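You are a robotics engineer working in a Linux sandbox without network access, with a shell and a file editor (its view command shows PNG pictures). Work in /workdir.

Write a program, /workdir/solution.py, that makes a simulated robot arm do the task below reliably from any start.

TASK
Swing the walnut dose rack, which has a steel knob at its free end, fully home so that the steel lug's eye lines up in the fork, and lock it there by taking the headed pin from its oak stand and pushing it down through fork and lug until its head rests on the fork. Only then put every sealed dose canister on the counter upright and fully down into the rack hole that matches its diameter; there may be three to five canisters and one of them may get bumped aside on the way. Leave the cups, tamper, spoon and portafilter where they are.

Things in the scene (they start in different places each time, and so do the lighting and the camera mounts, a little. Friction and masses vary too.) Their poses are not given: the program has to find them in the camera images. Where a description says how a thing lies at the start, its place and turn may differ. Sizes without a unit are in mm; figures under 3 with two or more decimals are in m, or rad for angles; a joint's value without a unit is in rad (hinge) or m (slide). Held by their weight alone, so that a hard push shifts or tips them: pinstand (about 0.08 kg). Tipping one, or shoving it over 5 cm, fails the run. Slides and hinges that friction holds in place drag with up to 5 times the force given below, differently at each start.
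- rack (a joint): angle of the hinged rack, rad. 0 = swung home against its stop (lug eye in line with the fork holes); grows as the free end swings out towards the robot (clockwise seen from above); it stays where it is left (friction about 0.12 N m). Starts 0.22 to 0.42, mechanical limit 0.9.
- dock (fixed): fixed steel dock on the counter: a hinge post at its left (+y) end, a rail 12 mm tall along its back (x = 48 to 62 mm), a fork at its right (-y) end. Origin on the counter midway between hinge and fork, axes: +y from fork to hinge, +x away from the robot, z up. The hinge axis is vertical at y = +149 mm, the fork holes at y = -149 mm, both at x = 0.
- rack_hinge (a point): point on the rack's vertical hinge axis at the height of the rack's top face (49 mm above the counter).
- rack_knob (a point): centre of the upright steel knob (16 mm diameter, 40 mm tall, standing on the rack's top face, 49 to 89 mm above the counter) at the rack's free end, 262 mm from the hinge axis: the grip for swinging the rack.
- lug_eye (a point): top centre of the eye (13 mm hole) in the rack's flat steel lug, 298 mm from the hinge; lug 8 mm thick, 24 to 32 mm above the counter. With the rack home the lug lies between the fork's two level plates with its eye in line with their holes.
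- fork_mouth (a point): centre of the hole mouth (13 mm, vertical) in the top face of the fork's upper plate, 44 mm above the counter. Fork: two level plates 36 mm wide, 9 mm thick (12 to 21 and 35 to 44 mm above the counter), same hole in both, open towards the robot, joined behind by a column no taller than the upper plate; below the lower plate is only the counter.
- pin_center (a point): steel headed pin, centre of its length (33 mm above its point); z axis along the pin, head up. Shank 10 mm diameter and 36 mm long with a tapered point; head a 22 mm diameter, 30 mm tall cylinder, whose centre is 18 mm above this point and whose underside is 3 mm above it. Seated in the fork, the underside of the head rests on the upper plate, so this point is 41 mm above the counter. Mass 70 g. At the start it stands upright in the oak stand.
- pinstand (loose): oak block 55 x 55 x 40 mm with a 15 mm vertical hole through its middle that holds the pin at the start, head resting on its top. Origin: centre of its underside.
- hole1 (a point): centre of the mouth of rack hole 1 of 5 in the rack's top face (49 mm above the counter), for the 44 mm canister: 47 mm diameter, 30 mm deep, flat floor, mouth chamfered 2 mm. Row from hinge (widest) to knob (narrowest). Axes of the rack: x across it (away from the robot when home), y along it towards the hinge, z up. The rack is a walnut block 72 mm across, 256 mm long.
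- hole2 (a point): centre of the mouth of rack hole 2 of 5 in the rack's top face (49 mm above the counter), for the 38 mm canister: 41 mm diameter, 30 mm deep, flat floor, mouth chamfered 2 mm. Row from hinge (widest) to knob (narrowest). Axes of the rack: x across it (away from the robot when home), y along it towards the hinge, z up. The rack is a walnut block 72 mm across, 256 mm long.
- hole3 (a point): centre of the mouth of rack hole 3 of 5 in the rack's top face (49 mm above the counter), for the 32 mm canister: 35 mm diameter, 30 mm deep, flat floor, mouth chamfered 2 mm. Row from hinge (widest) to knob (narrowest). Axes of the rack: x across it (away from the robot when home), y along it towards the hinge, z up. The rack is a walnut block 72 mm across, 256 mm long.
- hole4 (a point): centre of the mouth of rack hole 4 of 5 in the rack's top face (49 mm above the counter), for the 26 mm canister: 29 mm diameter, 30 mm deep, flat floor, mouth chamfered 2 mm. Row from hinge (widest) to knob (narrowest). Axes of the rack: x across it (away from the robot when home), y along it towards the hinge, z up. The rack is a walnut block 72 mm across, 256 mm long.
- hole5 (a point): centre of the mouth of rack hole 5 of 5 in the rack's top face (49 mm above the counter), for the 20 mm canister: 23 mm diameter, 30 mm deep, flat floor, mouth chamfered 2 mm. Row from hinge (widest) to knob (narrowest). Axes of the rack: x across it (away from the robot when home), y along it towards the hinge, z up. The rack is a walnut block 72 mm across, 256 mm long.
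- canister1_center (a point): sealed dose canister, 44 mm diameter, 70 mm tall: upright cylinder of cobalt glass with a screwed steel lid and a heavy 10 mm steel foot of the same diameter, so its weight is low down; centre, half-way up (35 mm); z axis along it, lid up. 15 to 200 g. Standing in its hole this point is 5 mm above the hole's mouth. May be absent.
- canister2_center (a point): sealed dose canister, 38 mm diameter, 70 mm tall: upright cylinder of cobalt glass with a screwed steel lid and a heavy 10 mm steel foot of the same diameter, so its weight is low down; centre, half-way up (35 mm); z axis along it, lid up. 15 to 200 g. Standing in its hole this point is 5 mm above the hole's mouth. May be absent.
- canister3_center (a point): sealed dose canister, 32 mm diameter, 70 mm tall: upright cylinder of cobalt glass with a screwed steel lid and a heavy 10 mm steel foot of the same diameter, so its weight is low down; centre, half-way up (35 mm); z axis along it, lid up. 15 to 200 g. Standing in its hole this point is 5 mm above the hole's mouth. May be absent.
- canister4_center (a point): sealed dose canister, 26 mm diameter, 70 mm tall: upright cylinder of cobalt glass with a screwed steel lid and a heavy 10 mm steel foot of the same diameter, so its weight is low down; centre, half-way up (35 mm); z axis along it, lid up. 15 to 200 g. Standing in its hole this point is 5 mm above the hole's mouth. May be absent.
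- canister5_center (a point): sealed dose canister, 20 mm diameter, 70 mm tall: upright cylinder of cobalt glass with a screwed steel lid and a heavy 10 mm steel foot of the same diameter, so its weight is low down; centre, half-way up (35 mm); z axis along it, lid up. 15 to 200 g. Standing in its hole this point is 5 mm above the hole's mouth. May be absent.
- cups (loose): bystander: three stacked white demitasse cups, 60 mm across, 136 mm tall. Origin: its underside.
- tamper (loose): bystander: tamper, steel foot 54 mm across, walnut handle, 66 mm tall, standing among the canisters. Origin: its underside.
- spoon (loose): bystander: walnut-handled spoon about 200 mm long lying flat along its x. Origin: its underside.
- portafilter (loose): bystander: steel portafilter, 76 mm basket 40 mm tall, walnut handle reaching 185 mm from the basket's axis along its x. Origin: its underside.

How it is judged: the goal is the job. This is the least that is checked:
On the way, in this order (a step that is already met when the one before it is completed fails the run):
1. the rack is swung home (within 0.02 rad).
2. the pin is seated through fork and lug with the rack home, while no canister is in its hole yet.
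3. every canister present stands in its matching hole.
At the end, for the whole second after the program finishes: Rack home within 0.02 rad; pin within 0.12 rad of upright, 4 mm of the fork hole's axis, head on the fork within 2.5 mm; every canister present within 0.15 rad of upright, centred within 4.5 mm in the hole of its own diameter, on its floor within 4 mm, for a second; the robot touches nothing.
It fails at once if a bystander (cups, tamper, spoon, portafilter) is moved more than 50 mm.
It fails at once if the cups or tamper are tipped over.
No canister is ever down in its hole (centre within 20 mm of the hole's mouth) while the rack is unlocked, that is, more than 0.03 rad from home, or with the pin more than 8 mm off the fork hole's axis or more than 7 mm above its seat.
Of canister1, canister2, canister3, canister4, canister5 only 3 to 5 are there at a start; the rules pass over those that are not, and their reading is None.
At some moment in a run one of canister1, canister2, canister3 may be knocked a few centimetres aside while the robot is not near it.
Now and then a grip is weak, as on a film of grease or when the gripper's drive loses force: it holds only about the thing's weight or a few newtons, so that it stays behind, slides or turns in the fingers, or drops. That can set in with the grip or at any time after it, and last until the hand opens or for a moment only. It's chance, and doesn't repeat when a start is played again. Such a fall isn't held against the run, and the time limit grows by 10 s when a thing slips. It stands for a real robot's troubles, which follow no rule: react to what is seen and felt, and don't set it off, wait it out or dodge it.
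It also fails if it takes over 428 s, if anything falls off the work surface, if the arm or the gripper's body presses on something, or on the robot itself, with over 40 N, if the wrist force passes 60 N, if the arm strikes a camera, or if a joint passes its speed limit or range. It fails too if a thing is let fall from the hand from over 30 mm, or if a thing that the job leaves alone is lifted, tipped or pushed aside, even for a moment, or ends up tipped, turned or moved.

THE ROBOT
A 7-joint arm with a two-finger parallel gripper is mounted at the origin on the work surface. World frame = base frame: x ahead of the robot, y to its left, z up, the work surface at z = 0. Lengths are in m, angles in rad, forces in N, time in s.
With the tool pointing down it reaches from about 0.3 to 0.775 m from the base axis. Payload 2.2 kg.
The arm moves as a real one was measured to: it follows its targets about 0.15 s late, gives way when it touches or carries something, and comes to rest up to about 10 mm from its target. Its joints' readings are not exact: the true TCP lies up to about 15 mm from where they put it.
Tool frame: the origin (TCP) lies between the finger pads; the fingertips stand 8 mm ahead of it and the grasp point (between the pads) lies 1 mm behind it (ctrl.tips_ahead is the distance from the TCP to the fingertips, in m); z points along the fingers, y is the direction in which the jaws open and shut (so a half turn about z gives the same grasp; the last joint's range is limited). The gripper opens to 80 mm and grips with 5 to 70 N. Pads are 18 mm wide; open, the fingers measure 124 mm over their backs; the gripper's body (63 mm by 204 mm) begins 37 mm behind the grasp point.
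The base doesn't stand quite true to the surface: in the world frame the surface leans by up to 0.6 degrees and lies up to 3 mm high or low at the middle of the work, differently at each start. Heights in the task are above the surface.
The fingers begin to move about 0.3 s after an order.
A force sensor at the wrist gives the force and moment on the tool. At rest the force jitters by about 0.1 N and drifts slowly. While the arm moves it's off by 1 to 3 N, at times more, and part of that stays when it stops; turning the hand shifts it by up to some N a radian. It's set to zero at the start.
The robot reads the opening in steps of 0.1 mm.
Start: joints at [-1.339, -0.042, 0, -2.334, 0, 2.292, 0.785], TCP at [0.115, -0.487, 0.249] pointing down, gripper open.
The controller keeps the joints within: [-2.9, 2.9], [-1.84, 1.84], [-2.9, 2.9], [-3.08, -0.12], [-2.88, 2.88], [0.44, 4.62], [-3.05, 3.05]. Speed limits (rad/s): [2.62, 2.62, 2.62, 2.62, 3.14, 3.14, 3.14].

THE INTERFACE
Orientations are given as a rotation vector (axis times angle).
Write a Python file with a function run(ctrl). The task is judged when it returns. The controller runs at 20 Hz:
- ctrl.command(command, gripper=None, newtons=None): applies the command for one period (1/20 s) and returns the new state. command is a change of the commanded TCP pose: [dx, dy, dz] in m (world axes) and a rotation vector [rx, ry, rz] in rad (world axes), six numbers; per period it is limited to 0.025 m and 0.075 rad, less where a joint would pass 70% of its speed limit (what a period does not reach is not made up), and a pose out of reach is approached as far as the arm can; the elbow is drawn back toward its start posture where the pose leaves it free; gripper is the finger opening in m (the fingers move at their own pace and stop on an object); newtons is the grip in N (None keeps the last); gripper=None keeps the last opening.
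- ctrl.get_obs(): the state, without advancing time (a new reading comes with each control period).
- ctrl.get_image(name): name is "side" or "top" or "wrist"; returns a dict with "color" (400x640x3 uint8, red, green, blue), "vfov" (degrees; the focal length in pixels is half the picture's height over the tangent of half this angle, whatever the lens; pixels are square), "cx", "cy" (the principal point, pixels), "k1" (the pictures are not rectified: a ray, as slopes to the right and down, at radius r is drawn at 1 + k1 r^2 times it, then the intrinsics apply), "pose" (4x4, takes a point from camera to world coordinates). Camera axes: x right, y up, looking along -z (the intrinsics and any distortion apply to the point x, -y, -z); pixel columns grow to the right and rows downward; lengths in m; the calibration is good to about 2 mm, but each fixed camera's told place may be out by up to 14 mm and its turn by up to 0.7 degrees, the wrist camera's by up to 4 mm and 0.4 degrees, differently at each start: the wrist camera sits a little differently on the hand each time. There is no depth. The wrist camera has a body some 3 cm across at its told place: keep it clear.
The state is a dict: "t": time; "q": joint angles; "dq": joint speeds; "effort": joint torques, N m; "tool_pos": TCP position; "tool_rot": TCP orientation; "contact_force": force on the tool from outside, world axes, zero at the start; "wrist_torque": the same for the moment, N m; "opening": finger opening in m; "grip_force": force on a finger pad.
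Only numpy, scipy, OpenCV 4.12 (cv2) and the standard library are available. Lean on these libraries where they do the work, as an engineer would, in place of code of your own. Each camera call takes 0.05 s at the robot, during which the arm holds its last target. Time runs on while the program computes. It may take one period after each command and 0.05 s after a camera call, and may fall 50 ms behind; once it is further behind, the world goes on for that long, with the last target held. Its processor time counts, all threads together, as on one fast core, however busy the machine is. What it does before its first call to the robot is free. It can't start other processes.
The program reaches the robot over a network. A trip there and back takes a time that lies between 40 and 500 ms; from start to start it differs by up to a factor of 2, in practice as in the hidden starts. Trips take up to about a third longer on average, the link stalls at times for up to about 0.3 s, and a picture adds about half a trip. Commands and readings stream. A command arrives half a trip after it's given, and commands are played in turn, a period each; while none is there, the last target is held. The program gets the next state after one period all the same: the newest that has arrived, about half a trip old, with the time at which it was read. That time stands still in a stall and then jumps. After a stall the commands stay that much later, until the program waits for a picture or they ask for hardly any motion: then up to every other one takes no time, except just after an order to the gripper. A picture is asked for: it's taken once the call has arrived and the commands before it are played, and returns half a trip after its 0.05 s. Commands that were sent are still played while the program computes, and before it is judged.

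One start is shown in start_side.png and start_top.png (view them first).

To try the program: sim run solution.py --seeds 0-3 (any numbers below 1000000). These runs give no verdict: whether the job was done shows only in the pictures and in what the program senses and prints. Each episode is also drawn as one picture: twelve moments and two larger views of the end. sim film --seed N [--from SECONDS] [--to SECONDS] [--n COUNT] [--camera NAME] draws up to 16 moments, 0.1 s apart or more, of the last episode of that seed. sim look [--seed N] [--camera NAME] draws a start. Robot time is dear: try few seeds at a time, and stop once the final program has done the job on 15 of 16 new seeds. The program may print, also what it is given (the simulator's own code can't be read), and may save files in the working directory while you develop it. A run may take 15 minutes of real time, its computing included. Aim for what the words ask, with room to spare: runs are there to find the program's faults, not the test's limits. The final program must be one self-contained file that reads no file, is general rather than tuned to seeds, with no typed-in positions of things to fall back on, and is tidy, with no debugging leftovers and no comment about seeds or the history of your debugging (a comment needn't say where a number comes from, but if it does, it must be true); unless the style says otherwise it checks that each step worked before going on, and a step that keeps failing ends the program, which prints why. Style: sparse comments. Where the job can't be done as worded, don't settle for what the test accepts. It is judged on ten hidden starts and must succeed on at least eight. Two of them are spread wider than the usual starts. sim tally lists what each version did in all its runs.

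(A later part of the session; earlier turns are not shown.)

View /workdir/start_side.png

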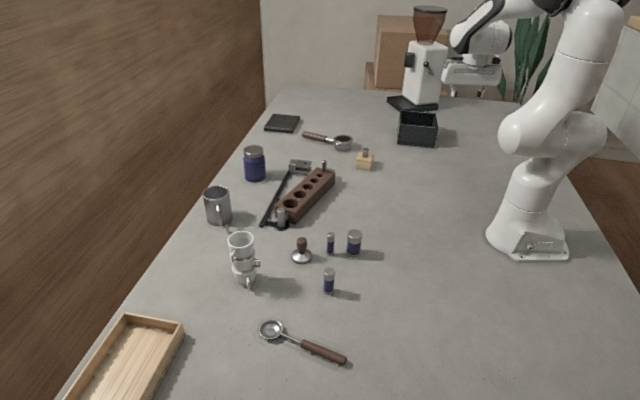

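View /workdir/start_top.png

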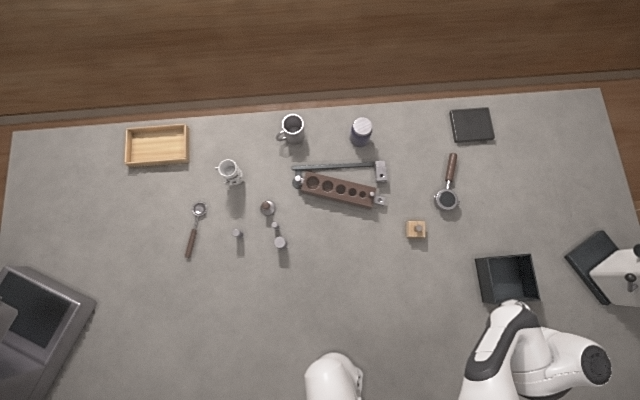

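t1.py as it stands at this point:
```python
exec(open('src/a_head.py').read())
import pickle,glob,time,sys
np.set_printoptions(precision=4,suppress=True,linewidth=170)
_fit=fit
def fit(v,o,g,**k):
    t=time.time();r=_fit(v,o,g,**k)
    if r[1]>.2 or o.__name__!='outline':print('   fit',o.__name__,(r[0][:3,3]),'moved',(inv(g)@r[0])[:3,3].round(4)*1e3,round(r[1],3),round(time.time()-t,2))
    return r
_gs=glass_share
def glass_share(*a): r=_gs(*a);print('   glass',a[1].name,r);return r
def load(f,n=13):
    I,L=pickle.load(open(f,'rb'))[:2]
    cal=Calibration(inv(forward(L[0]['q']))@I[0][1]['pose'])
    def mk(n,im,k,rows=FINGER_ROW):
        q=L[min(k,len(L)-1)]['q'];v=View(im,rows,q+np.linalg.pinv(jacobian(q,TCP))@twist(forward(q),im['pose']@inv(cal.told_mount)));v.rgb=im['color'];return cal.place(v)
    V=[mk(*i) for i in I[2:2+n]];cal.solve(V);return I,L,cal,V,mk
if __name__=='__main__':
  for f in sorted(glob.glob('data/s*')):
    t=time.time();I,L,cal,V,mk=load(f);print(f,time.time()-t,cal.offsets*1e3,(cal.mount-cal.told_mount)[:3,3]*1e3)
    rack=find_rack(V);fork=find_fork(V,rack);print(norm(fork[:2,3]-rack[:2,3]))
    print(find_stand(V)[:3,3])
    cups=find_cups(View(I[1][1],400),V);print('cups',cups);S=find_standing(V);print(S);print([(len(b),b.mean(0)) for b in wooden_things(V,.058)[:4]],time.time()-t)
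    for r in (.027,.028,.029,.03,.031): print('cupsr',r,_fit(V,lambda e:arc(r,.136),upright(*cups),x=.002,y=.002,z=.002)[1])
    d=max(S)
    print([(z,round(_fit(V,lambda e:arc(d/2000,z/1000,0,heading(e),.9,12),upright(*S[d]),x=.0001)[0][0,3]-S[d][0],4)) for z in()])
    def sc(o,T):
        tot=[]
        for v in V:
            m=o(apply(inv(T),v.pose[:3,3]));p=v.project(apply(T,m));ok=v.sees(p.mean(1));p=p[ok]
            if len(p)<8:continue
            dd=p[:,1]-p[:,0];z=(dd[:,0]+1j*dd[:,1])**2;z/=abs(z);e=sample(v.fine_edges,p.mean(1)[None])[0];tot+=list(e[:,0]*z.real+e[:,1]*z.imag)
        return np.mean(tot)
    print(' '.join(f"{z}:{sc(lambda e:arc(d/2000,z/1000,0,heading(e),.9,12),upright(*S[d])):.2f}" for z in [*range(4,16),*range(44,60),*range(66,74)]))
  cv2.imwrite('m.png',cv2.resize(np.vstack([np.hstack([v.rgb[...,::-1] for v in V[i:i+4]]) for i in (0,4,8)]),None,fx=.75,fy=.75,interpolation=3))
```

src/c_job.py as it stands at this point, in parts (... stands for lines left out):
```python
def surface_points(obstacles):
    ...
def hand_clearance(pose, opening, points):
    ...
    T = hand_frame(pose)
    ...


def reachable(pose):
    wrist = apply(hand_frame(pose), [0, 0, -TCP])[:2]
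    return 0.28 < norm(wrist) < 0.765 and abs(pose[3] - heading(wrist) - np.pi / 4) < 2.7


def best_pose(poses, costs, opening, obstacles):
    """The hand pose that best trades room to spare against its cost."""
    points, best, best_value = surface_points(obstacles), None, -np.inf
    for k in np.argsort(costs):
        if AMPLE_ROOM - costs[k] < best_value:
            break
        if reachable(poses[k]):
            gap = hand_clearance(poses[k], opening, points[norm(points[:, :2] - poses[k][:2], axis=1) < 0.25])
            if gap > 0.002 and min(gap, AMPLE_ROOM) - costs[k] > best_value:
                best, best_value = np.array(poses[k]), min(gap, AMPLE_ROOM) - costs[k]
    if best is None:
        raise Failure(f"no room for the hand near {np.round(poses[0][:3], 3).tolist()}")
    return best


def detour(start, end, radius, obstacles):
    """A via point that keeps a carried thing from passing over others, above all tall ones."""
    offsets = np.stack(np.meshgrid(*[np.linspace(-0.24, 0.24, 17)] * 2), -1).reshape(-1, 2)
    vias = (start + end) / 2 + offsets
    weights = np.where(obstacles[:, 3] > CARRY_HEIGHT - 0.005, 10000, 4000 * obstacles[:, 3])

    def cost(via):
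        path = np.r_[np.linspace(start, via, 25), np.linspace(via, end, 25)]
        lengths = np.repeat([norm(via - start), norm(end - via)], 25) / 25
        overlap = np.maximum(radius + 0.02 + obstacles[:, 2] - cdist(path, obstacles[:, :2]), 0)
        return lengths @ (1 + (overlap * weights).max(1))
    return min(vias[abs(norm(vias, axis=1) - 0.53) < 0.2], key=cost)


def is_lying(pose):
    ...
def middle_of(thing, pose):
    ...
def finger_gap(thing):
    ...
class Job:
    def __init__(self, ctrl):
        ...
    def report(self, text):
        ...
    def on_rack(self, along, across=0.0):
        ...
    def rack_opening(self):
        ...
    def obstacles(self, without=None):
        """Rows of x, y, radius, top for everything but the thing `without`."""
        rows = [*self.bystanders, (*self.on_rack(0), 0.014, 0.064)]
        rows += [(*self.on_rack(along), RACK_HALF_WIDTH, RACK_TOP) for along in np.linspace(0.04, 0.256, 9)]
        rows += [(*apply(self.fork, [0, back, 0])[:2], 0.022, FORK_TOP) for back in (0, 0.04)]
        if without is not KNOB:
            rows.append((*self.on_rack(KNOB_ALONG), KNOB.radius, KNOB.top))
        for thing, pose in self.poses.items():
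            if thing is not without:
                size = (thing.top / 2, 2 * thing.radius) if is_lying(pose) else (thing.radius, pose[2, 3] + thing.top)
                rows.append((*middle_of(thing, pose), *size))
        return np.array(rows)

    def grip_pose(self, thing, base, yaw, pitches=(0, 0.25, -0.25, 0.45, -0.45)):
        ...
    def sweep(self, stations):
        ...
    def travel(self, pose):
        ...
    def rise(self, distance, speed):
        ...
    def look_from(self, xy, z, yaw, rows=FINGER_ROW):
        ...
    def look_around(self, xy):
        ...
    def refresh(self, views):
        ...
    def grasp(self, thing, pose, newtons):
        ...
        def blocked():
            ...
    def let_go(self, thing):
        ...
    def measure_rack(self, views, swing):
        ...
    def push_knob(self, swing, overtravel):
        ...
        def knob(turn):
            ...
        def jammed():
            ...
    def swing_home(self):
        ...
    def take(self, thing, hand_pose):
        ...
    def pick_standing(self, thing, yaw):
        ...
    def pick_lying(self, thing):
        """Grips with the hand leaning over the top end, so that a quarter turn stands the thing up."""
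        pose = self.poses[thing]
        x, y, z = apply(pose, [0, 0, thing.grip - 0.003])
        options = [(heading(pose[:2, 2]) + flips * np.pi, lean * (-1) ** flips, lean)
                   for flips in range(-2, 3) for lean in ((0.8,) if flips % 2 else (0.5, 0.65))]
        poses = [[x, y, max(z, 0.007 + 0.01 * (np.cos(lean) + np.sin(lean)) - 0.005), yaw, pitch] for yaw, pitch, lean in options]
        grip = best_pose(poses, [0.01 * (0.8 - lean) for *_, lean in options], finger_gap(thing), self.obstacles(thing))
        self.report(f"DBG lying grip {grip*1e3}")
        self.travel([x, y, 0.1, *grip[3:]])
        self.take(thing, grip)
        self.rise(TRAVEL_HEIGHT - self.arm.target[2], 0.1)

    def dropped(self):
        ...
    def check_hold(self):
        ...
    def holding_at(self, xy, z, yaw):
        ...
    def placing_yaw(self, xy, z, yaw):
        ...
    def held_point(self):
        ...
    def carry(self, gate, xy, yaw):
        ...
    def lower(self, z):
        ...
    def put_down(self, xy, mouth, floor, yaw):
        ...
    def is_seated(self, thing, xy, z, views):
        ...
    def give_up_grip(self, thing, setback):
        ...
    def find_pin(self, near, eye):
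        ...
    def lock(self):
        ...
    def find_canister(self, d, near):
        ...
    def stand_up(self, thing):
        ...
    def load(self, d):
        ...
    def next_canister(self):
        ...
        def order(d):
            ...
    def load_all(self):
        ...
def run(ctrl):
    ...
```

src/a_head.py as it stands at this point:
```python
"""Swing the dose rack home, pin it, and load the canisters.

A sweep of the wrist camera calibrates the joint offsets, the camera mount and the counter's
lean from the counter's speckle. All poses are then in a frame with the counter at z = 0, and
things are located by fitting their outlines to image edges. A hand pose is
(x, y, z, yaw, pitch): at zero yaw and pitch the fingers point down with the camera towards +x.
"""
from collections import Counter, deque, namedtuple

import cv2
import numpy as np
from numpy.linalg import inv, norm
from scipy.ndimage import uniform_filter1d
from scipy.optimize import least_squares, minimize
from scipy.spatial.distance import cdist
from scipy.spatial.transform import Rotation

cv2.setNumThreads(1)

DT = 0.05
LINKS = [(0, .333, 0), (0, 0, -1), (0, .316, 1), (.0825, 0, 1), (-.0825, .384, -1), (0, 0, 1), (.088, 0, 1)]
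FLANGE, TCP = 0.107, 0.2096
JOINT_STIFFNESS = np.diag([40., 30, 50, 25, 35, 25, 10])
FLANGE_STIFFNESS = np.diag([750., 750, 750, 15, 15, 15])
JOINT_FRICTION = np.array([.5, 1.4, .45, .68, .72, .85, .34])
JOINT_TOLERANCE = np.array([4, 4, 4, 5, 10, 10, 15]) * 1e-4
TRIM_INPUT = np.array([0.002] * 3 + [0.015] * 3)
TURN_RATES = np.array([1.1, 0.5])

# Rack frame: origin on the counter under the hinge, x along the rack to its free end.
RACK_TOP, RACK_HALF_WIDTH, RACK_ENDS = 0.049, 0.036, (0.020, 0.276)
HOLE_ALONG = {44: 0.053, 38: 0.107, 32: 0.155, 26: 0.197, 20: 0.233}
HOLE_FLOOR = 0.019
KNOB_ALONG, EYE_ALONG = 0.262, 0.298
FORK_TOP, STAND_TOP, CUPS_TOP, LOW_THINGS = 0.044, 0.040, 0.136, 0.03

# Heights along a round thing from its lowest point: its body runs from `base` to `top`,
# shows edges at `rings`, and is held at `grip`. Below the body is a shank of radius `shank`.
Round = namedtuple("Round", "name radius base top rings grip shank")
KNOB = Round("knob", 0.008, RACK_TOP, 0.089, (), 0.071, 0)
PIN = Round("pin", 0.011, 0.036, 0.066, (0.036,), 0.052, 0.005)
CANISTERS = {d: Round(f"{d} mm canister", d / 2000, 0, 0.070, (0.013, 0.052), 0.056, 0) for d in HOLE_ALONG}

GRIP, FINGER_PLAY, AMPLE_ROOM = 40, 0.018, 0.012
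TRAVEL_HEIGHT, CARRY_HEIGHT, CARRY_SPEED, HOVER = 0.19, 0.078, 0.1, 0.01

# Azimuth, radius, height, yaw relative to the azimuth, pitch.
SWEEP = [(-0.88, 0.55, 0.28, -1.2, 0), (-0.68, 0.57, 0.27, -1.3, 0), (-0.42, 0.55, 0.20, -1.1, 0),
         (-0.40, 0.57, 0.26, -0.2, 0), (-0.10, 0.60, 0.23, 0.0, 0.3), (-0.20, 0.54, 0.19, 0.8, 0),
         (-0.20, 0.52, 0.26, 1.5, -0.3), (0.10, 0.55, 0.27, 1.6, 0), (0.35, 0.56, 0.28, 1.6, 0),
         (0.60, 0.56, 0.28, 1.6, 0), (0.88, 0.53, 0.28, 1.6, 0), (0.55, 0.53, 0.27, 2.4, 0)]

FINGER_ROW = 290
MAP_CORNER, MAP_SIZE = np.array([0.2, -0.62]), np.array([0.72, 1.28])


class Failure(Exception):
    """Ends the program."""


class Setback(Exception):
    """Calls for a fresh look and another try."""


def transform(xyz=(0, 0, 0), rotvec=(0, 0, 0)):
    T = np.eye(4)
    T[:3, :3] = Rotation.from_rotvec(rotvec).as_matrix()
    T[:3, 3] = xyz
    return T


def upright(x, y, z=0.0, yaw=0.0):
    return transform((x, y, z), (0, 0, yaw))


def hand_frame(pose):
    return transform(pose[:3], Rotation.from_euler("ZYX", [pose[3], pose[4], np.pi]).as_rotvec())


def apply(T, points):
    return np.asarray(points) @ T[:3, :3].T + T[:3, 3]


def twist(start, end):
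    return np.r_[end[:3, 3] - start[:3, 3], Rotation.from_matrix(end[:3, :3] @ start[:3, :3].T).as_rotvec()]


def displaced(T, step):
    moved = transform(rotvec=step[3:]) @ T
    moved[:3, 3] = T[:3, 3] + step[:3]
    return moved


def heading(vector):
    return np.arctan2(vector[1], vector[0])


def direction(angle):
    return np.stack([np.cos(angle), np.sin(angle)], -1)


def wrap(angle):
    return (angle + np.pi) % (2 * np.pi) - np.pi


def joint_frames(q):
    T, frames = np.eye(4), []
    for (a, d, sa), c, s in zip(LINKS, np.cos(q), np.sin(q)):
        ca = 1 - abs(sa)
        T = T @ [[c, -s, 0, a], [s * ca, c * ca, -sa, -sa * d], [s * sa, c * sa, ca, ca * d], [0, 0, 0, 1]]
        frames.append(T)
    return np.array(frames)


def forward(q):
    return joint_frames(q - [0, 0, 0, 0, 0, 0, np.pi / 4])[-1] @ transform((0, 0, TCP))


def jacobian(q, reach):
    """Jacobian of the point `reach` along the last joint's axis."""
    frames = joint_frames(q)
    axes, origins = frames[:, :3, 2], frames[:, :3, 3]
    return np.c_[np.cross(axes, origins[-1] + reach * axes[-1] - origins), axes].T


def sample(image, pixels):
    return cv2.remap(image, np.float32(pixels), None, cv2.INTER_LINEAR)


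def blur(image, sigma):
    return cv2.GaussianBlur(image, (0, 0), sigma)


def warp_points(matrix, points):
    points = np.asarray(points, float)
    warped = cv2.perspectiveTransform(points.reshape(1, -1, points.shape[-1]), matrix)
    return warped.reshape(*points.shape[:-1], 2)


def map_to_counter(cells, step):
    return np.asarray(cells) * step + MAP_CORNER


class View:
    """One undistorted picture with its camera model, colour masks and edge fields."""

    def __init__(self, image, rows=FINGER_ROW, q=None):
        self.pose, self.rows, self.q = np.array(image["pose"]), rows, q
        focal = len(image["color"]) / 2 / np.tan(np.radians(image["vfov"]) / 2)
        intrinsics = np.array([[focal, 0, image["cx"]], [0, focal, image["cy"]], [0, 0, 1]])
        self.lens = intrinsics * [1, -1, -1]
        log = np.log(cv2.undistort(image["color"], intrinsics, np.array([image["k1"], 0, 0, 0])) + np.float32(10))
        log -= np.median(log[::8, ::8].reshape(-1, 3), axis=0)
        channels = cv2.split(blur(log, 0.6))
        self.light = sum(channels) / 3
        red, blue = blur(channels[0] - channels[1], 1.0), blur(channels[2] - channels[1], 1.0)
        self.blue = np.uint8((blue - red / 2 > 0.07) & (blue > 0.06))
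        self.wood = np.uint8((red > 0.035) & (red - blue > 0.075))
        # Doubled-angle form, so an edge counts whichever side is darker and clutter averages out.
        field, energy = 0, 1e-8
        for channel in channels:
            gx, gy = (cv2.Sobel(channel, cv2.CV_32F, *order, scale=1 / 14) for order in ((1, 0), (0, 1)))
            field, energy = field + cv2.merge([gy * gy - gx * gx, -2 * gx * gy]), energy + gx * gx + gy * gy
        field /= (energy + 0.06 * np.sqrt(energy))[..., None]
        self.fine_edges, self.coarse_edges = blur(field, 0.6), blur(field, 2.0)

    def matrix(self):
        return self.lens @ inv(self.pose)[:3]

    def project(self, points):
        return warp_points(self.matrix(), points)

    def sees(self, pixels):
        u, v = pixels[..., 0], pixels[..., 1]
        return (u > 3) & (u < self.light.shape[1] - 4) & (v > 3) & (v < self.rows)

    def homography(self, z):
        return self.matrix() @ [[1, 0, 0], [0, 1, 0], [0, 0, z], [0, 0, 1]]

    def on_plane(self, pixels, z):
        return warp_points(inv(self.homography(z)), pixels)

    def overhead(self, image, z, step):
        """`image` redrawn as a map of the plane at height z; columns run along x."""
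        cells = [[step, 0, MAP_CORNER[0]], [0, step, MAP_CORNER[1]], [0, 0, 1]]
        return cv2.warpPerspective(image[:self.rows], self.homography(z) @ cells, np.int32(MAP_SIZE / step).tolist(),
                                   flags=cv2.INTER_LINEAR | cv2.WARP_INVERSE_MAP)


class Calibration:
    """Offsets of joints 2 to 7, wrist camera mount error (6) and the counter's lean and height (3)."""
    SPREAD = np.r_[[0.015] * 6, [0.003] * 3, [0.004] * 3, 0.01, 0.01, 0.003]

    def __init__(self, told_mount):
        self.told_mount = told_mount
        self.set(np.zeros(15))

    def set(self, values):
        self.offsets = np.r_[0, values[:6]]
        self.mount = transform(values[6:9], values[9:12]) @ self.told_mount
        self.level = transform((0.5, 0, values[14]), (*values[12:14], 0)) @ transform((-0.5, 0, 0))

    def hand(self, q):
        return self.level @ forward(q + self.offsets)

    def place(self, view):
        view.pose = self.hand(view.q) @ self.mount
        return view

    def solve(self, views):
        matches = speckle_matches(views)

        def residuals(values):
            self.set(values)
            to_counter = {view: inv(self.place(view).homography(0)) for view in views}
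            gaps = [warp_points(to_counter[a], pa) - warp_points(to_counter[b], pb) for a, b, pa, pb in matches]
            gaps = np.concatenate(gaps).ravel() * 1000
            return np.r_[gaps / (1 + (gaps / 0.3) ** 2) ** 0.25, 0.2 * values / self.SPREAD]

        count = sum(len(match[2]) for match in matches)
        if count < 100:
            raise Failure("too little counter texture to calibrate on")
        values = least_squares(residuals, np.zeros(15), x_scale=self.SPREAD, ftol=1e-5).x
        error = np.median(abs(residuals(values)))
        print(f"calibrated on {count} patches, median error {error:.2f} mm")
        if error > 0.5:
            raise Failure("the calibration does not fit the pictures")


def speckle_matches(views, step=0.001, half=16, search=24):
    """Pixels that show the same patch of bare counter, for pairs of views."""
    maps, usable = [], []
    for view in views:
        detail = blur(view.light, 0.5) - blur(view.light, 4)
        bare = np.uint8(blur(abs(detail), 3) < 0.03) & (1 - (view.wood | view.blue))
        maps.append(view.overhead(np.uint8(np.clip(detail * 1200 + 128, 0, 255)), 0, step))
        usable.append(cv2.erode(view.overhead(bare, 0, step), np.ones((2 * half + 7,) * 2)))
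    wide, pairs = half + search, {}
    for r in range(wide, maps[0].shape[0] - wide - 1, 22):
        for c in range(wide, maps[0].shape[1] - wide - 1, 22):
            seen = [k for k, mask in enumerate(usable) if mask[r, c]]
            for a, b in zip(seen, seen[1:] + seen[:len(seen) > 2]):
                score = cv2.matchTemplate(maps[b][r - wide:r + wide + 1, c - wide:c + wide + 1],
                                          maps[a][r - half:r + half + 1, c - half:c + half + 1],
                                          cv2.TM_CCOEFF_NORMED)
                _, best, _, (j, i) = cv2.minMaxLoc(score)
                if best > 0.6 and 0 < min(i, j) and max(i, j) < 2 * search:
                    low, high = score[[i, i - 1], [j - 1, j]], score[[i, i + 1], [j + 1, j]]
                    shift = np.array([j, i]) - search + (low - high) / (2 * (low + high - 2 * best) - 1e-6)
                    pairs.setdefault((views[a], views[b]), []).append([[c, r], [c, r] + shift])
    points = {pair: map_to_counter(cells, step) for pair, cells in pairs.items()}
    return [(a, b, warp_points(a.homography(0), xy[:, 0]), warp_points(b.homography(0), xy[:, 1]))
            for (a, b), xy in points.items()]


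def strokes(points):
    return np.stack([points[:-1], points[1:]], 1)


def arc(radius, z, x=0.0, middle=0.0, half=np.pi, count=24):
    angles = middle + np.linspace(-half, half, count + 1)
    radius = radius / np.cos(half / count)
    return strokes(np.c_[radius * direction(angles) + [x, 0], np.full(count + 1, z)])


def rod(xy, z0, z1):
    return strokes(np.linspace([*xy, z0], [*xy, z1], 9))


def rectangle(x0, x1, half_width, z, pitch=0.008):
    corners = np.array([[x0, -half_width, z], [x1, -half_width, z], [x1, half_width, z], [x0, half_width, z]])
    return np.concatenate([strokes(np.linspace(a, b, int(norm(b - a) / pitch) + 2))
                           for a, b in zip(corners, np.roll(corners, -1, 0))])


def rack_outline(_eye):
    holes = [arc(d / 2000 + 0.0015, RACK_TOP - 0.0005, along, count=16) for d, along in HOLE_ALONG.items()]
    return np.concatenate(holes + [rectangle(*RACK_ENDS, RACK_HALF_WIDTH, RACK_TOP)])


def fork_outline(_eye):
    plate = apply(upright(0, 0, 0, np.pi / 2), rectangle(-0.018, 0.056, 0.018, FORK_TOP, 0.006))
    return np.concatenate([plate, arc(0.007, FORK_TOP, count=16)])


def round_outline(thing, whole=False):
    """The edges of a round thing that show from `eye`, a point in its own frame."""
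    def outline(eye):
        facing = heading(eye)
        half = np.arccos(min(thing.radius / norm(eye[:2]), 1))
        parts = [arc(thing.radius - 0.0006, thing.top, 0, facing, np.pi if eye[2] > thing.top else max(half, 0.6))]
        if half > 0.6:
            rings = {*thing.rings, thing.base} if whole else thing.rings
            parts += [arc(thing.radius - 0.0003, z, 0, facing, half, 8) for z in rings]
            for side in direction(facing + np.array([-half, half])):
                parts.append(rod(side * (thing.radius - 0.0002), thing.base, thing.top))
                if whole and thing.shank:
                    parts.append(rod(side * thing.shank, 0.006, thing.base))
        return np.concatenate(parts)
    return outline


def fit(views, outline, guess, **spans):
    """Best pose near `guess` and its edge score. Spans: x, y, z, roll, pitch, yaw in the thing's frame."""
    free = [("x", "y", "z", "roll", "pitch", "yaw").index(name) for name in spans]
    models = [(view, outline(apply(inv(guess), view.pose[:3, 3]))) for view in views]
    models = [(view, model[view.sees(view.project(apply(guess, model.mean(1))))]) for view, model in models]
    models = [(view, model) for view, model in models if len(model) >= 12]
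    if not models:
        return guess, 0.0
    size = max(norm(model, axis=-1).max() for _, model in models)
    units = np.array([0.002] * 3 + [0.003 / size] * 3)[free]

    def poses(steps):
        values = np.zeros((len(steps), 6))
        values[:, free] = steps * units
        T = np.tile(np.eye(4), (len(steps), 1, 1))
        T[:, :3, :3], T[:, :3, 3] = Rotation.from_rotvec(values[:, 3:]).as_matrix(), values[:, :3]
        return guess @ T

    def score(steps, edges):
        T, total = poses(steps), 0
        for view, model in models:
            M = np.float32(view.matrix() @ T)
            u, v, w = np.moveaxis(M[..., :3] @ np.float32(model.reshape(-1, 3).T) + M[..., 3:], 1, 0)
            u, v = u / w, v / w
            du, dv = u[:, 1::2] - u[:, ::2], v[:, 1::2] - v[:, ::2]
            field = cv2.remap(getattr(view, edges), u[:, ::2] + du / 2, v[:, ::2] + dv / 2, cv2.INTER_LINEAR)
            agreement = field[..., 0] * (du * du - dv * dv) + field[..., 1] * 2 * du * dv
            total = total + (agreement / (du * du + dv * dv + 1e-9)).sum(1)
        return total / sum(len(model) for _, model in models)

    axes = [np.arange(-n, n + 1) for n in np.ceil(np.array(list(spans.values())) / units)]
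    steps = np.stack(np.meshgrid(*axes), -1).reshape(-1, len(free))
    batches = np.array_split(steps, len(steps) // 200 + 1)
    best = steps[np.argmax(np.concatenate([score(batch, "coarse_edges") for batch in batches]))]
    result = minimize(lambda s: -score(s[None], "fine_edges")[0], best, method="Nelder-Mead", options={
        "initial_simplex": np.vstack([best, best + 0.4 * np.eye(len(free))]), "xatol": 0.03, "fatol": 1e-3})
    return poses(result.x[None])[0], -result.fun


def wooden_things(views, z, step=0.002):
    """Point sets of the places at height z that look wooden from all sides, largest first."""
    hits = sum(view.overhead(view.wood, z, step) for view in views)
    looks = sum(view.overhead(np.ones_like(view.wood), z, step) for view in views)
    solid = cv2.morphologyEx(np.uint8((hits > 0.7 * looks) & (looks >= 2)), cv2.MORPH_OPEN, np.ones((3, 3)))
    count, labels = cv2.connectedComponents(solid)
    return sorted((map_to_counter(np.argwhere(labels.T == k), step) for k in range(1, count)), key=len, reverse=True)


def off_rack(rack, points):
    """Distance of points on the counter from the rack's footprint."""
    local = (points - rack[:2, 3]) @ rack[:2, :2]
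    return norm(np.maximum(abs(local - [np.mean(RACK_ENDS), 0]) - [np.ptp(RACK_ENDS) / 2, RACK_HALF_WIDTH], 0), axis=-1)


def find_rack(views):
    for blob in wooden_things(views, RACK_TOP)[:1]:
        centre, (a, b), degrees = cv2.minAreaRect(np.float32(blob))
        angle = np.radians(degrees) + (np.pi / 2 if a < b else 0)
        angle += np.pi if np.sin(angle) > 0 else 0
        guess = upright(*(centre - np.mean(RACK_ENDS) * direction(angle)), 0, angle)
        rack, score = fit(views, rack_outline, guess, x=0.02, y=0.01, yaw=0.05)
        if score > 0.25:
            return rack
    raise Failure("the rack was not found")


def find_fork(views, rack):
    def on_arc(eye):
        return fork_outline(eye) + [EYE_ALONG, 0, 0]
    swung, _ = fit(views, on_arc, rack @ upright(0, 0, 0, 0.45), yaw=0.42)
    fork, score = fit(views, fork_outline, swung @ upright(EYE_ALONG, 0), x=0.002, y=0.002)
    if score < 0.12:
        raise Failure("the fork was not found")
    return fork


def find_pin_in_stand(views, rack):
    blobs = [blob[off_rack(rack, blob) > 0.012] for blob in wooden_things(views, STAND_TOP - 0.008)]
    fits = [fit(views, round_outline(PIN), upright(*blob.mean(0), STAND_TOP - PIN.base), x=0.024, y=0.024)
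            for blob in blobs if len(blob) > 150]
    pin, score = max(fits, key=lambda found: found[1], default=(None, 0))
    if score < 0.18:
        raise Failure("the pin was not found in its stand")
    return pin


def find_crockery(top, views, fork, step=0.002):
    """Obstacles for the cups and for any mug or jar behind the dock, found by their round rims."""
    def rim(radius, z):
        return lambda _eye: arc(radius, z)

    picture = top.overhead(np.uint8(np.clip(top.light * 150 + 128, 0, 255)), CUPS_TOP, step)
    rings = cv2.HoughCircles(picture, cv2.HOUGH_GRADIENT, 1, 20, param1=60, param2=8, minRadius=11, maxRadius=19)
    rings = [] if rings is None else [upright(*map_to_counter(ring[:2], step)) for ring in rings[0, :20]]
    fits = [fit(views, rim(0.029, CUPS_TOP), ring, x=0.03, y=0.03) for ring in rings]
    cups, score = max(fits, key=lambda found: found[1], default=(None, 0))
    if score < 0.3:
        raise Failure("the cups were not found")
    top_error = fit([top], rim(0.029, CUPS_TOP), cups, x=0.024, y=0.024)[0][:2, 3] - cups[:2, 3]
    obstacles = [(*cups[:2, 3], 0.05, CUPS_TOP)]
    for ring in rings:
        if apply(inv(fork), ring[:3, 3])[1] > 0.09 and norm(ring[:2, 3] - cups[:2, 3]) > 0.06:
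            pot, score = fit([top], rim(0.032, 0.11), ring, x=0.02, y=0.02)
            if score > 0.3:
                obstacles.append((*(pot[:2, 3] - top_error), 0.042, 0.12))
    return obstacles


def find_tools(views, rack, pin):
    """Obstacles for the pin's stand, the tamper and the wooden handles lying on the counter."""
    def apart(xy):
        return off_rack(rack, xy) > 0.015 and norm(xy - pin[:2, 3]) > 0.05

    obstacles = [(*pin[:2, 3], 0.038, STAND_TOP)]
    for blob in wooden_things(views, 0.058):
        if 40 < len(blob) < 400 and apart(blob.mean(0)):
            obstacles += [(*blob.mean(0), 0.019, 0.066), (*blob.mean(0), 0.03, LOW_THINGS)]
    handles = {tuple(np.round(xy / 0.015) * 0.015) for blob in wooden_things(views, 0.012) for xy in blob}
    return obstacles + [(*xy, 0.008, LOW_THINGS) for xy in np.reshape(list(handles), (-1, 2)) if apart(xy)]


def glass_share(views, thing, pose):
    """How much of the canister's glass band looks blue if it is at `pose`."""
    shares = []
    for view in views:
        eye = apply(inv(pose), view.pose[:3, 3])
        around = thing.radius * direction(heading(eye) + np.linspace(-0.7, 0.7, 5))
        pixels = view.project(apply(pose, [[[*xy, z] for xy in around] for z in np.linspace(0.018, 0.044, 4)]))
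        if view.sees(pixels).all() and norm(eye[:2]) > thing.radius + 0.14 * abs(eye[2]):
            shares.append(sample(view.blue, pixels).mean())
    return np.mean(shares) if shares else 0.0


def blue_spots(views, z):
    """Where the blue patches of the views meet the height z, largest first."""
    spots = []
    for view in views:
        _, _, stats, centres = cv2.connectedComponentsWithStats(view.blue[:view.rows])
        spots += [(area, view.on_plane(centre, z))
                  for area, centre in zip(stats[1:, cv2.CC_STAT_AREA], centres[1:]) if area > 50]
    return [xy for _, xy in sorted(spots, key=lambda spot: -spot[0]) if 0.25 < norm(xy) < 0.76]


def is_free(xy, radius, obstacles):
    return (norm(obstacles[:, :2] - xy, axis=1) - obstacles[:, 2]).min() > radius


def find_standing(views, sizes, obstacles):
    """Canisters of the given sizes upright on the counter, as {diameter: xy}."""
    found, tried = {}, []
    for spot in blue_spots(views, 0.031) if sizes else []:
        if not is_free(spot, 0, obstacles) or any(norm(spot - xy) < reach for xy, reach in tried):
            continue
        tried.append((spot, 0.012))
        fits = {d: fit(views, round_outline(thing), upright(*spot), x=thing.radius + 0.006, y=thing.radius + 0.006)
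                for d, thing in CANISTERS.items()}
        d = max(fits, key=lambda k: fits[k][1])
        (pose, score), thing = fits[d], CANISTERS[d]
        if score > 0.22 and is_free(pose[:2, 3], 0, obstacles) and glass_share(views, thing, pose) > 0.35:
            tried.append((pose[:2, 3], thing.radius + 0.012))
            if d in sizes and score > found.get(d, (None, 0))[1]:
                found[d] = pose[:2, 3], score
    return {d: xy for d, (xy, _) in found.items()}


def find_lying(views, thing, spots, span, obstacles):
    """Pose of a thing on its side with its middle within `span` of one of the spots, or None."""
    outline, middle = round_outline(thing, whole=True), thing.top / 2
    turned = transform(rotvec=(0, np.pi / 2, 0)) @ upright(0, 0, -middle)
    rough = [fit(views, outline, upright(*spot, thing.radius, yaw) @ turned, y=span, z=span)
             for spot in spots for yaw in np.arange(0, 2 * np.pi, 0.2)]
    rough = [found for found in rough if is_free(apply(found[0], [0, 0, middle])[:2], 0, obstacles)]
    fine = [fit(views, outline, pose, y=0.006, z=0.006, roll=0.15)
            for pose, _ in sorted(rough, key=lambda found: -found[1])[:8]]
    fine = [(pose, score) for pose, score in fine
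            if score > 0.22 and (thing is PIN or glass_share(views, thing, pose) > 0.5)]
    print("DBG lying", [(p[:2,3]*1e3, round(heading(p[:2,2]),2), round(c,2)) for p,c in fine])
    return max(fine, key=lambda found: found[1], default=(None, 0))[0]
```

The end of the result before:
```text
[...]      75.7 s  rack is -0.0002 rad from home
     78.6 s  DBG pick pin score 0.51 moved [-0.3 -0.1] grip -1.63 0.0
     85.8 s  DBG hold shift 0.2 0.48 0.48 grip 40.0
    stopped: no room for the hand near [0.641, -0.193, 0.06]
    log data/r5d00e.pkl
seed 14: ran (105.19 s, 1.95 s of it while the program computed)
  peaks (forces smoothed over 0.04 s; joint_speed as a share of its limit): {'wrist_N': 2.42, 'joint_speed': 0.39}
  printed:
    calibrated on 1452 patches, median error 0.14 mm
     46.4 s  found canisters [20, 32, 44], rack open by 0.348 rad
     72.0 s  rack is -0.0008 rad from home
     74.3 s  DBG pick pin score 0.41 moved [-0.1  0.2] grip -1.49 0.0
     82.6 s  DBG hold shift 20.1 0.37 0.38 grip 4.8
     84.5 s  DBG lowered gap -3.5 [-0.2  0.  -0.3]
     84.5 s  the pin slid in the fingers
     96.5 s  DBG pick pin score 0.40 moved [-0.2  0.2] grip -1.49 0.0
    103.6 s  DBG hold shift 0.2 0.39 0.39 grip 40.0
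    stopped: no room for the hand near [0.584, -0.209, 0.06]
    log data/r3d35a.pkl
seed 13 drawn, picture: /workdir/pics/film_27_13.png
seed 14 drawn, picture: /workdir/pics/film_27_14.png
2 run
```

```bash
cd /workdir; sed -i 's/np.linspace(0.04, 0.256, 9)/np.linspace(0.05, 0.246, 9)/' src/c_job.py; cat > t5.py <<'E'
exec(open('t1.py').read().split("if __name__")[0]);fit=_fit;glass_share=_gs
exec(open('src/c_job.py').read())
import types
for f in sorted(glob.glob('data/r*'))[:14]:
    try:
        I,L,cal,V,mk=load(f,12)
        j=Job.__new__(Job);j.arm=types.SimpleNamespace(obs={'t':0});j.rack=find_rack(V);j.fork=find_fork(V,j.rack);j.pin_in_stand=find_pin_in_stand(V,j.rack)
        j.bystanders=find_crockery(View(I[1][1],400),V,j.fork)+find_tools(V,j.rack,j.pin_in_stand);j.poses={PIN:j.pin_in_stand};j.present=set();j.loaded=set();j.refresh(V)
        j.rack=j.rack@upright(0,0,0,j.rack_opening());a=heading(j.rack[:2,0]);t=time.time();print(f,sorted(j.present),len(j.bystanders))
        def show(th,b,y):
            p=j.grip_pose(th,b,y);return f"{wrap(p[3]-y):.1f}/{p[4]}/{hand_clearance(p,finger_gap(th),surface_points(j.obstacles(th)))*1e3:.0f}"
        print('  knob',show(KNOB,[*j.on_rack(KNOB_ALONG),0],a),'pin',show(PIN,j.pin_in_stand[:3,3],a),show(PIN,[*j.fork[:2,3],.008],a),end=' | ')
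        while (d:=j.next_canister()):
            th=CANISTERS[d];print(d,show(th,j.poses[th][:3,3],a+np.pi),show(th,[*j.on_rack(HOLE_ALONG[d]),HOLE_FLOOR],a+np.pi),end=' | ');j.loaded.add(d);j.poses[th]=upright(*j.on_rack(HOLE_ALONG[d]),HOLE_FLOOR)
        print(round(time.time()-t,1))
    except Failure as e:print(f,'FAIL',e)
E
python3 t5.py | grep -v calib
```

```text
data/r08d3e.pkl [20, 32, 44] 50
  knob 0.0/0.0/12 pin 0.0/0.0/6 0.0/0.0/6 | 44 1.3/0.0/13 0.0/0.0/16 | 20 0.0/0.0/26 0.0/0.0/9 | 32 0.0/0.0/39 0.0/0.0/16 | 0.6
data/r1d30d.pkl [20, 26, 38] 55
  knob 0.0/0.0/12 pin 0.0/0.0/6 0.0/0.0/6 | 38 -0.2/-0.45/12 0.0/0.0/16 | 26 0.0/0.0/45 0.0/0.0/16 | 20 0.0/0.0/43 0.0/0.0/9 | 1.0
data/r1d334.pkl [26, 32, 44] 44
  knob 0.0/0.0/12 pin 0.0/0.0/6 0.0/0.0/6 | 26 0.0/0.0/54 0.0/0.0/16 | 44 0.2/0.0/14 0.8/0.0/13 | 32 0.0/0.0/26 0.0/0.0/13 | 0.5
data/r3d35a.pkl [20, 32, 44] 43
  knob 0.0/0.0/12 pin 0.0/0.0/6 0.0/0.0/6 | 44 0.0/0.0/24 0.0/0.0/16 | 32 0.0/0.0/26 0.0/0.0/16 | 20 1.0/0.0/10 0.0/0.0/9 | 0.8
data/r40cb4.pkl [20, 26, 32, 38, 44] 54
  knob 0.0/0.0/12 pin 0.0/0.0/6 0.0/0.0/6 | 38 0.0/0.0/28 0.0/0.0/16 | 26 0.0/0.0/23 0.0/0.0/16 | 32 0.0/0.0/28 0.0/0.0/16 | 44 0.0/0.0/35 0.0/0.0/16 | 20 0.0/0.0/45 0.0/0.0/9 | 0.6
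data/r55617.pkl [20, 26, 32, 38, 44] 50
  knob 0.0/0.0/12 pin 0.0/0.0/6 0.0/0.0/6 | 32 0.0/0.0/29 0.0/0.0/16 | 44 0.8/0.0/14 0.0/0.0/16 | 26 0.0/0.0/39 0.0/0.0/14 | 38 0.0/0.0/31 0.0/0.0/16 | 20 0.0/0.0/68 0.0/0.0/9 | 1.4
data/r5d00e.pkl [20, 32, 38] 44
  knob 0.0/0.0/12 pin 0.0/0.0/6 0.0/0.0/6 | 38 0.0/0.0/15 0.0/0.0/16 | 32 0.0/0.0/27 0.0/0.0/16 | 20 0.0/0.0/68 0.0/0.0/9 | 0.8
data/r7ba81.pkl [20, 26, 38] 53
  knob 0.0/0.0/12 pin 0.0/0.0/6 0.0/0.0/6 | 38 0.0/0.0/28 0.0/0.0/16 | 26 0.0/0.0/28 0.0/0.0/16 | 20 0.5/0.45/3 0.0/0.0/9 | 1.1
data/r88685.pkl [20, 26, 32, 38, 44] 55
  knob 0.0/0.0/12 pin 0.0/0.0/6 0.0/0.0/6 | 26 0.0/0.0/52 0.0/0.0/16 | 44 0.0/0.0/22 0.0/0.0/16 | 38 0.0/0.0/18 0.0/0.0/16 | 20 0.0/0.0/28 0.0/0.0/9 | 32 0.0/0.0/25 0.0/0.0/16 | 0.9
data/rc7cf3.pkl [20, 26, 32, 44] 49
  knob 0.0/0.0/12 pin 0.0/0.0/6 0.0/0.0/6 | 32 0.0/0.0/26 0.0/0.0/16 | 26 1.4/0.25/14 0.0/0.0/14 | 44 0.0/0.0/54 0.0/0.0/16 | 20 0.0/0.0/25 0.0/0.0/9 | 1.0
data/ref87a.pkl [20, 32, 44] 51
  knob 0.0/0.0/12 pin 0.0/0.0/6 0.0/0.0/6 | 44 0.0/0.0/22 0.0/0.0/16 | 32 -0.6/0.0/14 0.0/0.0/16 | 20 -0.7/0.0/15 0.0/0.0/9 | 0.8
data/rfbce8.pkl [20, 26, 32, 38] 56
  knob 0.0/0.0/12 pin 0.0/0.0/6 0.0/0.0/6 | 38 1.4/0.0/15 0.0/0.0/16 | 20 0.0/0.0/64 0.0/0.0/9 | 32 0.9/0.0/12 0.0/0.0/16 | 26 0.0/0.0/68 0.0/0.0/14 | 0.9
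data/rfe3ee.pkl [26, 32, 44] 54
  knob 0.0/0.0/12 pin 0.0/0.0/6 0.0/0.0/6 | 44 0.0/0.0/27 0.5/0.0/16 | 26 0.0/0.0/28 0.0/0.0/16 | 32 0.0/0.0/68 0.0/0.0/16 | 0.6
```

```bash
cd /workdir; python3 - <<'E'
s=open('src/c_job.py').read()
i=s.index("def best_pose");j=s.index("def detour")
s=s[:i]+'''def best_pose(poses, costs, opening, obstacles):
    """The hand pose that best trades room to spare against its cost."""
    # The cups' radius allows for a handle on every side; that allowance is the first thing to give.
    for allowance in (0, 0.006, 0.012):
        points = surface_points(obstacles - np.outer(obstacles[:, 3] == CUPS_TOP, [0, 0, allowance, 0]))
        best, best_value = None, -np.inf
        for k in np.argsort(costs):
            if AMPLE_ROOM - costs[k] > best_value and reachable(poses[k]):
                gap = hand_clearance(poses[k], opening, points[norm(points[:, :2] - poses[k][:2], axis=1) < 0.25])
                if gap > 0.002 and min(gap, AMPLE_ROOM) - costs[k] > best_value:
                    best, best_value = np.array(poses[k]), min(gap, AMPLE_ROOM) - costs[k]
        if best is not None:
            return best
    raise Failure(f"no room for the hand near {np.round(poses[0][:3], 3).tolist()}")


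'''+s[j:]
s=s.replace("""        poses = [[x, y, max(z, 0.007 + 0.01 * (np.cos(lean) + np.sin(lean)) - 0.005), yaw, pitch] for yaw, pitch, lean in options]
""","""        poses = [[x, y, max(z, 0.016), yaw, pitch] for yaw, pitch, _ in options]
""")
open('src/c_job.py','w').write(s)
E
sed -i 's/0.05, CUPS_TOP)/0.046, CUPS_TOP)/' src/a_head.py
sed -n '/^# test harness/,$p' drop.py > src/z_drop.py
cat > mk.sh <<'E'
cat src/a_head.py src/b_arm.py src/c_job.py src/z_dev.py > dev.py; (cat dev.py; echo; cat src/z_drop.py) > drop.py
E
sh mk.sh; sim run dev.py --seeds 15 > o1.txt & sim run drop.py --seeds 13-14 > o2.txt; wait; cat o1.txt o2.txt
```

```text
seed 15: ran (220.74 s, 2.96 s of it while the program computed)
  peaks (forces smoothed over 0.04 s; joint_speed as a share of its limit): {'wrist_N': 3.63, 'joint_speed': 0.39}
  printed:
    calibrated on 1436 patches, median error 0.13 mm
     44.8 s  found canisters [20, 26, 38], rack open by 0.334 rad
     72.2 s  rack is -0.0018 rad from home
     74.9 s  DBG pick pin score 0.51 moved [0.  0.1] grip -1.69 0.0
     81.7 s  DBG hold shift 0.1 0.41 0.42 grip 40.0
     86.8 s  DBG hold shift 0.4 0.38 0.41 grip 40.0
     93.4 s  DBG lowered gap 0.3 [-0.5  0.1  2.4]
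     99.5 s  DBG seated pin [ 0.7 -0.6  0.1] 0.49
     99.5 s  pin seated
    106.5 s  DBG 38 now at [447.6  50.9], was [517.4  62.6]
    109.0 s  DBG pick 38 mm canister score 0.39 moved [-0.3 -0.1] grip 1.45 0.0
    115.6 s  DBG hold shift 0.5 0.46 0.47 grip 40.0
    120.1 s  DBG hold shift 0.3 0.43 0.43 grip 40.0
    125.7 s  DBG lowered gap 0.3 [-0.5  0.   2.7]
    130.3 s  DBG seated 38 mm canister [ 0.4 -0.5  0. ] 0.53
    130.3 s  38 mm canister loaded
    139.2 s  DBG pick 26 mm canister score 0.44 moved [-0.3  0.2] grip 1.45 0.0
    145.8 s  DBG hold shift 0.1 0.47 0.47 grip 40.0
    155.3 s  DBG hold shift 0.3 0.45 0.45 grip 40.0
    161.8 s  DBG lowered gap 0.2 [-0.6  0.1  2.2]
    165.8 s  DBG seated 26 mm canister [ 0.6 -0.9  0. ] 0.46
    165.8 s  26 mm canister loaded
    175.1 s  DBG pick 20 mm canister score 0.40 moved [-0.  -0.3] grip 2.05 0.45
    183.9 s  DBG hold shift 0.6 0.41 0.42 grip 40.0
    192.4 s  DBG hold shift 0.6 0.35 0.35 grip 40.0
    198.9 s  DBG lowered gap -0.6 [-0.5  0.   2.4]
    204.1 s  DBG seated 20 mm canister [ 0.3 -0.2  0. ] 0.46
    204.1 s  20 mm canister loaded
    219.2 s  done: rack locked, canisters [20, 26, 38] loaded
    log data/r7ba81.pkl
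seed 15 drawn, picture: /workdir/pics/film_28_15.png
1 run
seed 13: ran (447.72 s, 7.02 s of it while the program computed)
  peaks (forces smoothed over 0.04 s; joint_speed as a share of its limit): {'wrist_N': 3.98, 'joint_speed': 0.71}
  printed:
    calibrated on 1682 patches, median error 0.12 mm
     48.5 s  found canisters [20, 32, 38], rack open by 0.235 rad
     75.7 s  rack is -0.0003 rad from home
     78.6 s  DBG pick pin score 0.51 moved [-0.3 -0. ] grip -1.63 0.0
     85.8 s  DBG hold shift 0.0 0.47 0.47 grip 40.0
     91.0 s  DBG hold shift 0.0 0.47 0.48 grip 40.0
     97.4 s  DBG lowered gap 0.3 [-0.4  0.1  2. ]
    103.8 s  DBG seated pin [ 0.6 -0.3  0.8] 0.47
    103.8 s  pin seated
    110.9 s  the 38 mm canister is not where it was
    120.2 s  DBG seated 38 mm canister [0. 0. 0.] 0.00
    125.1 s  DBG pick 32 mm canister score 0.43 moved [-0.2 -0. ] grip 1.51 0.0
    132.9 s  DBG hold shift 0.0 0.43 0.43 grip 40.0
    135.2 s  the 32 mm canister slipped out of the fingers
    145.2 s  DBG seated 32 mm canister [-3.8  4.5 20.8] 0.20
    DBG lying [(array([481.4, 146.7]), np.float64(-0.9), np.float64(0.31)), (array([481.3, 146.6]), np.float64(-0.89), np.float64(0.31)), (array([481.5, 146.8]), np.float64(-0.9), np.float64(0.3)), (array([481. , 146.5]), np.float64(-0.89), np.float64(0.31)), (array([482.6, 147.8]), np.float64(-1.02), np.float64(0.24))]
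    152.2 s  DBG pick 38 mm canister score 0.42 moved [ 0.4 -0.4] grip 1.51 0.0
    159.2 s  DBG hold shift 0.3 0.44 0.44 grip 40.0
    167.5 s  DBG hold shift 0.1 0.48 0.48 grip 40.0
    173.4 s  DBG lowered gap -0.0 [-0.4 -0.1  2.1]
    177.9 s  DBG seated 38 mm canister [ 0.2 -0.6  0. ] 0.61
    177.9 s  38 mm canister loaded
    186.5 s  DBG pick 20 mm canister score 0.39 moved [0.3 0.2] grip 1.51 0.0
    193.5 s  DBG hold shift 3.3 0.43 0.44 grip 40.0
    195.6 s  DBG lowered gap 0.2 [-0.4 -0.2  2.7]
    195.6 s  the 20 mm canister slid in the fingers
    205.8 s  DBG seated 20 mm canister [0. 0. 0.] 0.00
    211.1 s  DBG pick 20 mm canister score 0.40 moved [ 0.1 -0.2] grip 1.51 0.0
    218.1 s  DBG hold shift 0.1 0.41 0.41 grip 40.0
    220.9 s  the 20 mm canister slipped out of the fingers
    231.6 s  DBG seated 20 mm canister [0. 0. 0.] 0.00
    DBG lying [(array([382.6, 247.9]), np.float64(-2.16), np.float64(0.25)), (array([381.7, 248.4]), np.float64(-2.14), np.float64(0.25)), (array([376.3, 251.5]), np.float64(-2.04), np.float64(0.23))]
    231.6 s  standing the 32 mm canister up
    231.6 s  DBG lying grip [ 514.5  105.4   16.  -886.7  500. ]
    248.6 s  DBG hold shift 1.7 0.30 0.34 grip 39.9
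    258.6 s  DBG hold shift 2.7 0.36 0.39 grip 39.9
    265.3 s  DBG lowered gap -1.8 [-0.5 -0.3  2.1]
    279.2 s  DBG pick 32 mm canister score 0.43 moved [-0.  1.] grip 1.51 0.0
    291.1 s  DBG hold shift 0.2 0.43 0.44 grip 40.0
    296.6 s  DBG hold shift 0.1 0.45 0.45 grip 40.0
    304.3 s  DBG lowered gap 0.3 [-0.2  0.2  2.4]
    309.1 s  DBG seated 32 mm canister [ 0.1 -0.4  0. ] 0.53
    309.1 s  32 mm canister loaded
    309.1 s  standing the 20 mm canister up
    309.1 s  DBG lying grip [ 353.1  203.8   16.  1000.1 -800. ]
    318.0 s  the 20 mm canister could not be reached
    331.3 s  DBG seated 20 mm canister [0. 0. 0.] 0.00
    DBG lying [(array([380.4, 249.4]), np.float64(-2.11), np.float64(0.27)), (array([380. , 249.6]), np.float64(-2.11), np.float64(0.27))]
    331.3 s  standing the 20 mm canister up
    331.3 s  DBG lying grip [ 353.   204.    16.  1034.5 -800. ]
    346.5 s  the 20 mm canister slipped out of the fingers
    360.1 s  DBG seated 20 mm canister [0. 0. 0.] 0.00
    DBG lying [(array([379.7, 245.3]), np.float64(-2.11), np.float64(0.28)), (array([379.6, 245.3]), np.float64(-2.11), np.float64(0.28)), (array([651.5, 123.9]), np.float64(-0.36), np.float64(0.25))]
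    360.1 s  standing the 20 mm canister up
    360.1 s  DBG lying grip [ 352.2  199.9   16.  1027.3 -800. ]
    373.0 s  DBG hold shift 0.4 0.35 0.36 grip 40.0
    383.2 s  DBG hold shift 0.8 0.26 0.32 grip 40.0
    389.4 s  DBG lowered gap -0.2 [-0.6 -0.5  2.2]
    400.4 s  DBG pick 20 mm canister score 0.42 moved [0. 0.] grip 1.51 0.0
    408.8 s  DBG hold shift 0.2 0.37 0.37 grip 39.9
    415.9 s  DBG hold shift 0.5 0.35 0.36 grip 39.9
    423.6 s  DBG lowered gap 0.3 [-0.4 -0.   2.2]
    427.8 s  DBG seated 20 mm canister [-0.3 -0.4  0. ] 0.52
    427.8 s  20 mm canister loaded
    445.9 s  done: rack locked, canisters [20, 32, 38] loaded
    log data/r5d00e.pkl
seed 14: ran (187.15 s, 3.03 s of it while the program computed)
  peaks (forces smoothed over 0.04 s; joint_speed as a share of its limit): {'wrist_N': 3.07, 'joint_speed': 0.39}
  printed:
    calibrated on 1460 patches, median error 0.14 mm
     46.1 s  found canisters [20, 32, 44], rack open by 0.348 rad
     72.0 s  rack is -0.0007 rad from home
     74.4 s  DBG pick pin score 0.41 moved [-0.3  0.2] grip -1.49 0.0
     82.6 s  DBG hold shift 0.4 0.38 0.38 grip 40.0
     86.2 s  DBG hold shift 0.2 0.34 0.36 grip 40.0
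     92.6 s  DBG lowered gap -0.1 [-0.5  0.1  2.6]
     99.0 s  DBG seated pin [ 0.4 -0.3  0.3] 0.46
     99.0 s  pin seated
    108.4 s  DBG pick 44 mm canister score 0.39 moved [-0.5  1.3] grip 1.65 0.0
    115.3 s  DBG hold shift 0.3 0.45 0.45 grip 40.0
    117.6 s  the 44 mm canister slipped out of the fingers
    127.1 s  DBG seated 44 mm canister [ 1.8 -2.2  8.8] 0.29
    127.1 s  DBG 32 now at [420.4 242.4], was [444.5 221. ]
    DBG lying [(array([347.8, 210.7]), np.float64(-2.49), np.float64(0.26)), (array([348.4, 209.9]), np.float64(-2.51), np.float64(0.26)), (array([348.2, 210.3]), np.float64(-2.5), np.float64(0.27))]
    131.7 s  DBG pick 32 mm canister score 0.39 moved [ 0.2 -0.1] grip 1.65 0.0
    138.7 s  DBG hold shift 0.7 0.43 0.43 grip 40.0
    146.2 s  DBG hold shift 0.7 0.42 0.42 grip 40.0
    151.7 s  DBG lowered gap 0.2 [-0.4 -0.1  2.5]
    156.1 s  DBG seated 32 mm canister [ 0.3 -0.7  0. ] 0.49
    156.1 s  32 mm canister loaded
    164.2 s  DBG pick 20 mm canister score 0.50 moved [ 0.1 -0.2] grip 2.55 0.0
    172.5 s  DBG hold shift 0.0 0.46 0.48 grip 40.0
    175.3 s  the 20 mm canister slipped out of the fingers
    184.9 s  DBG seated 20 mm canister [0. 0. 0.] 0.00
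    DBG lying [(array([465.9, 324. ]), np.float64(-3.03), np.float64(0.23)), (array([465.7, 325.3]), np.float64(-3.01), np.float64(0.23)), (array([466.3, 320.2]), np.float64(3.13), np.float64(0.23))]
    184.9 s  standing the 44 mm canister up
    stopped: no room for the hand near [0.306, 0.179, 0.022]
    log data/r3d35a.pkl
seed 13 drawn, picture: /workdir/pics/film_30_13.png
seed 14 drawn, picture: /workdir/pics/film_30_14.png
2 run
```

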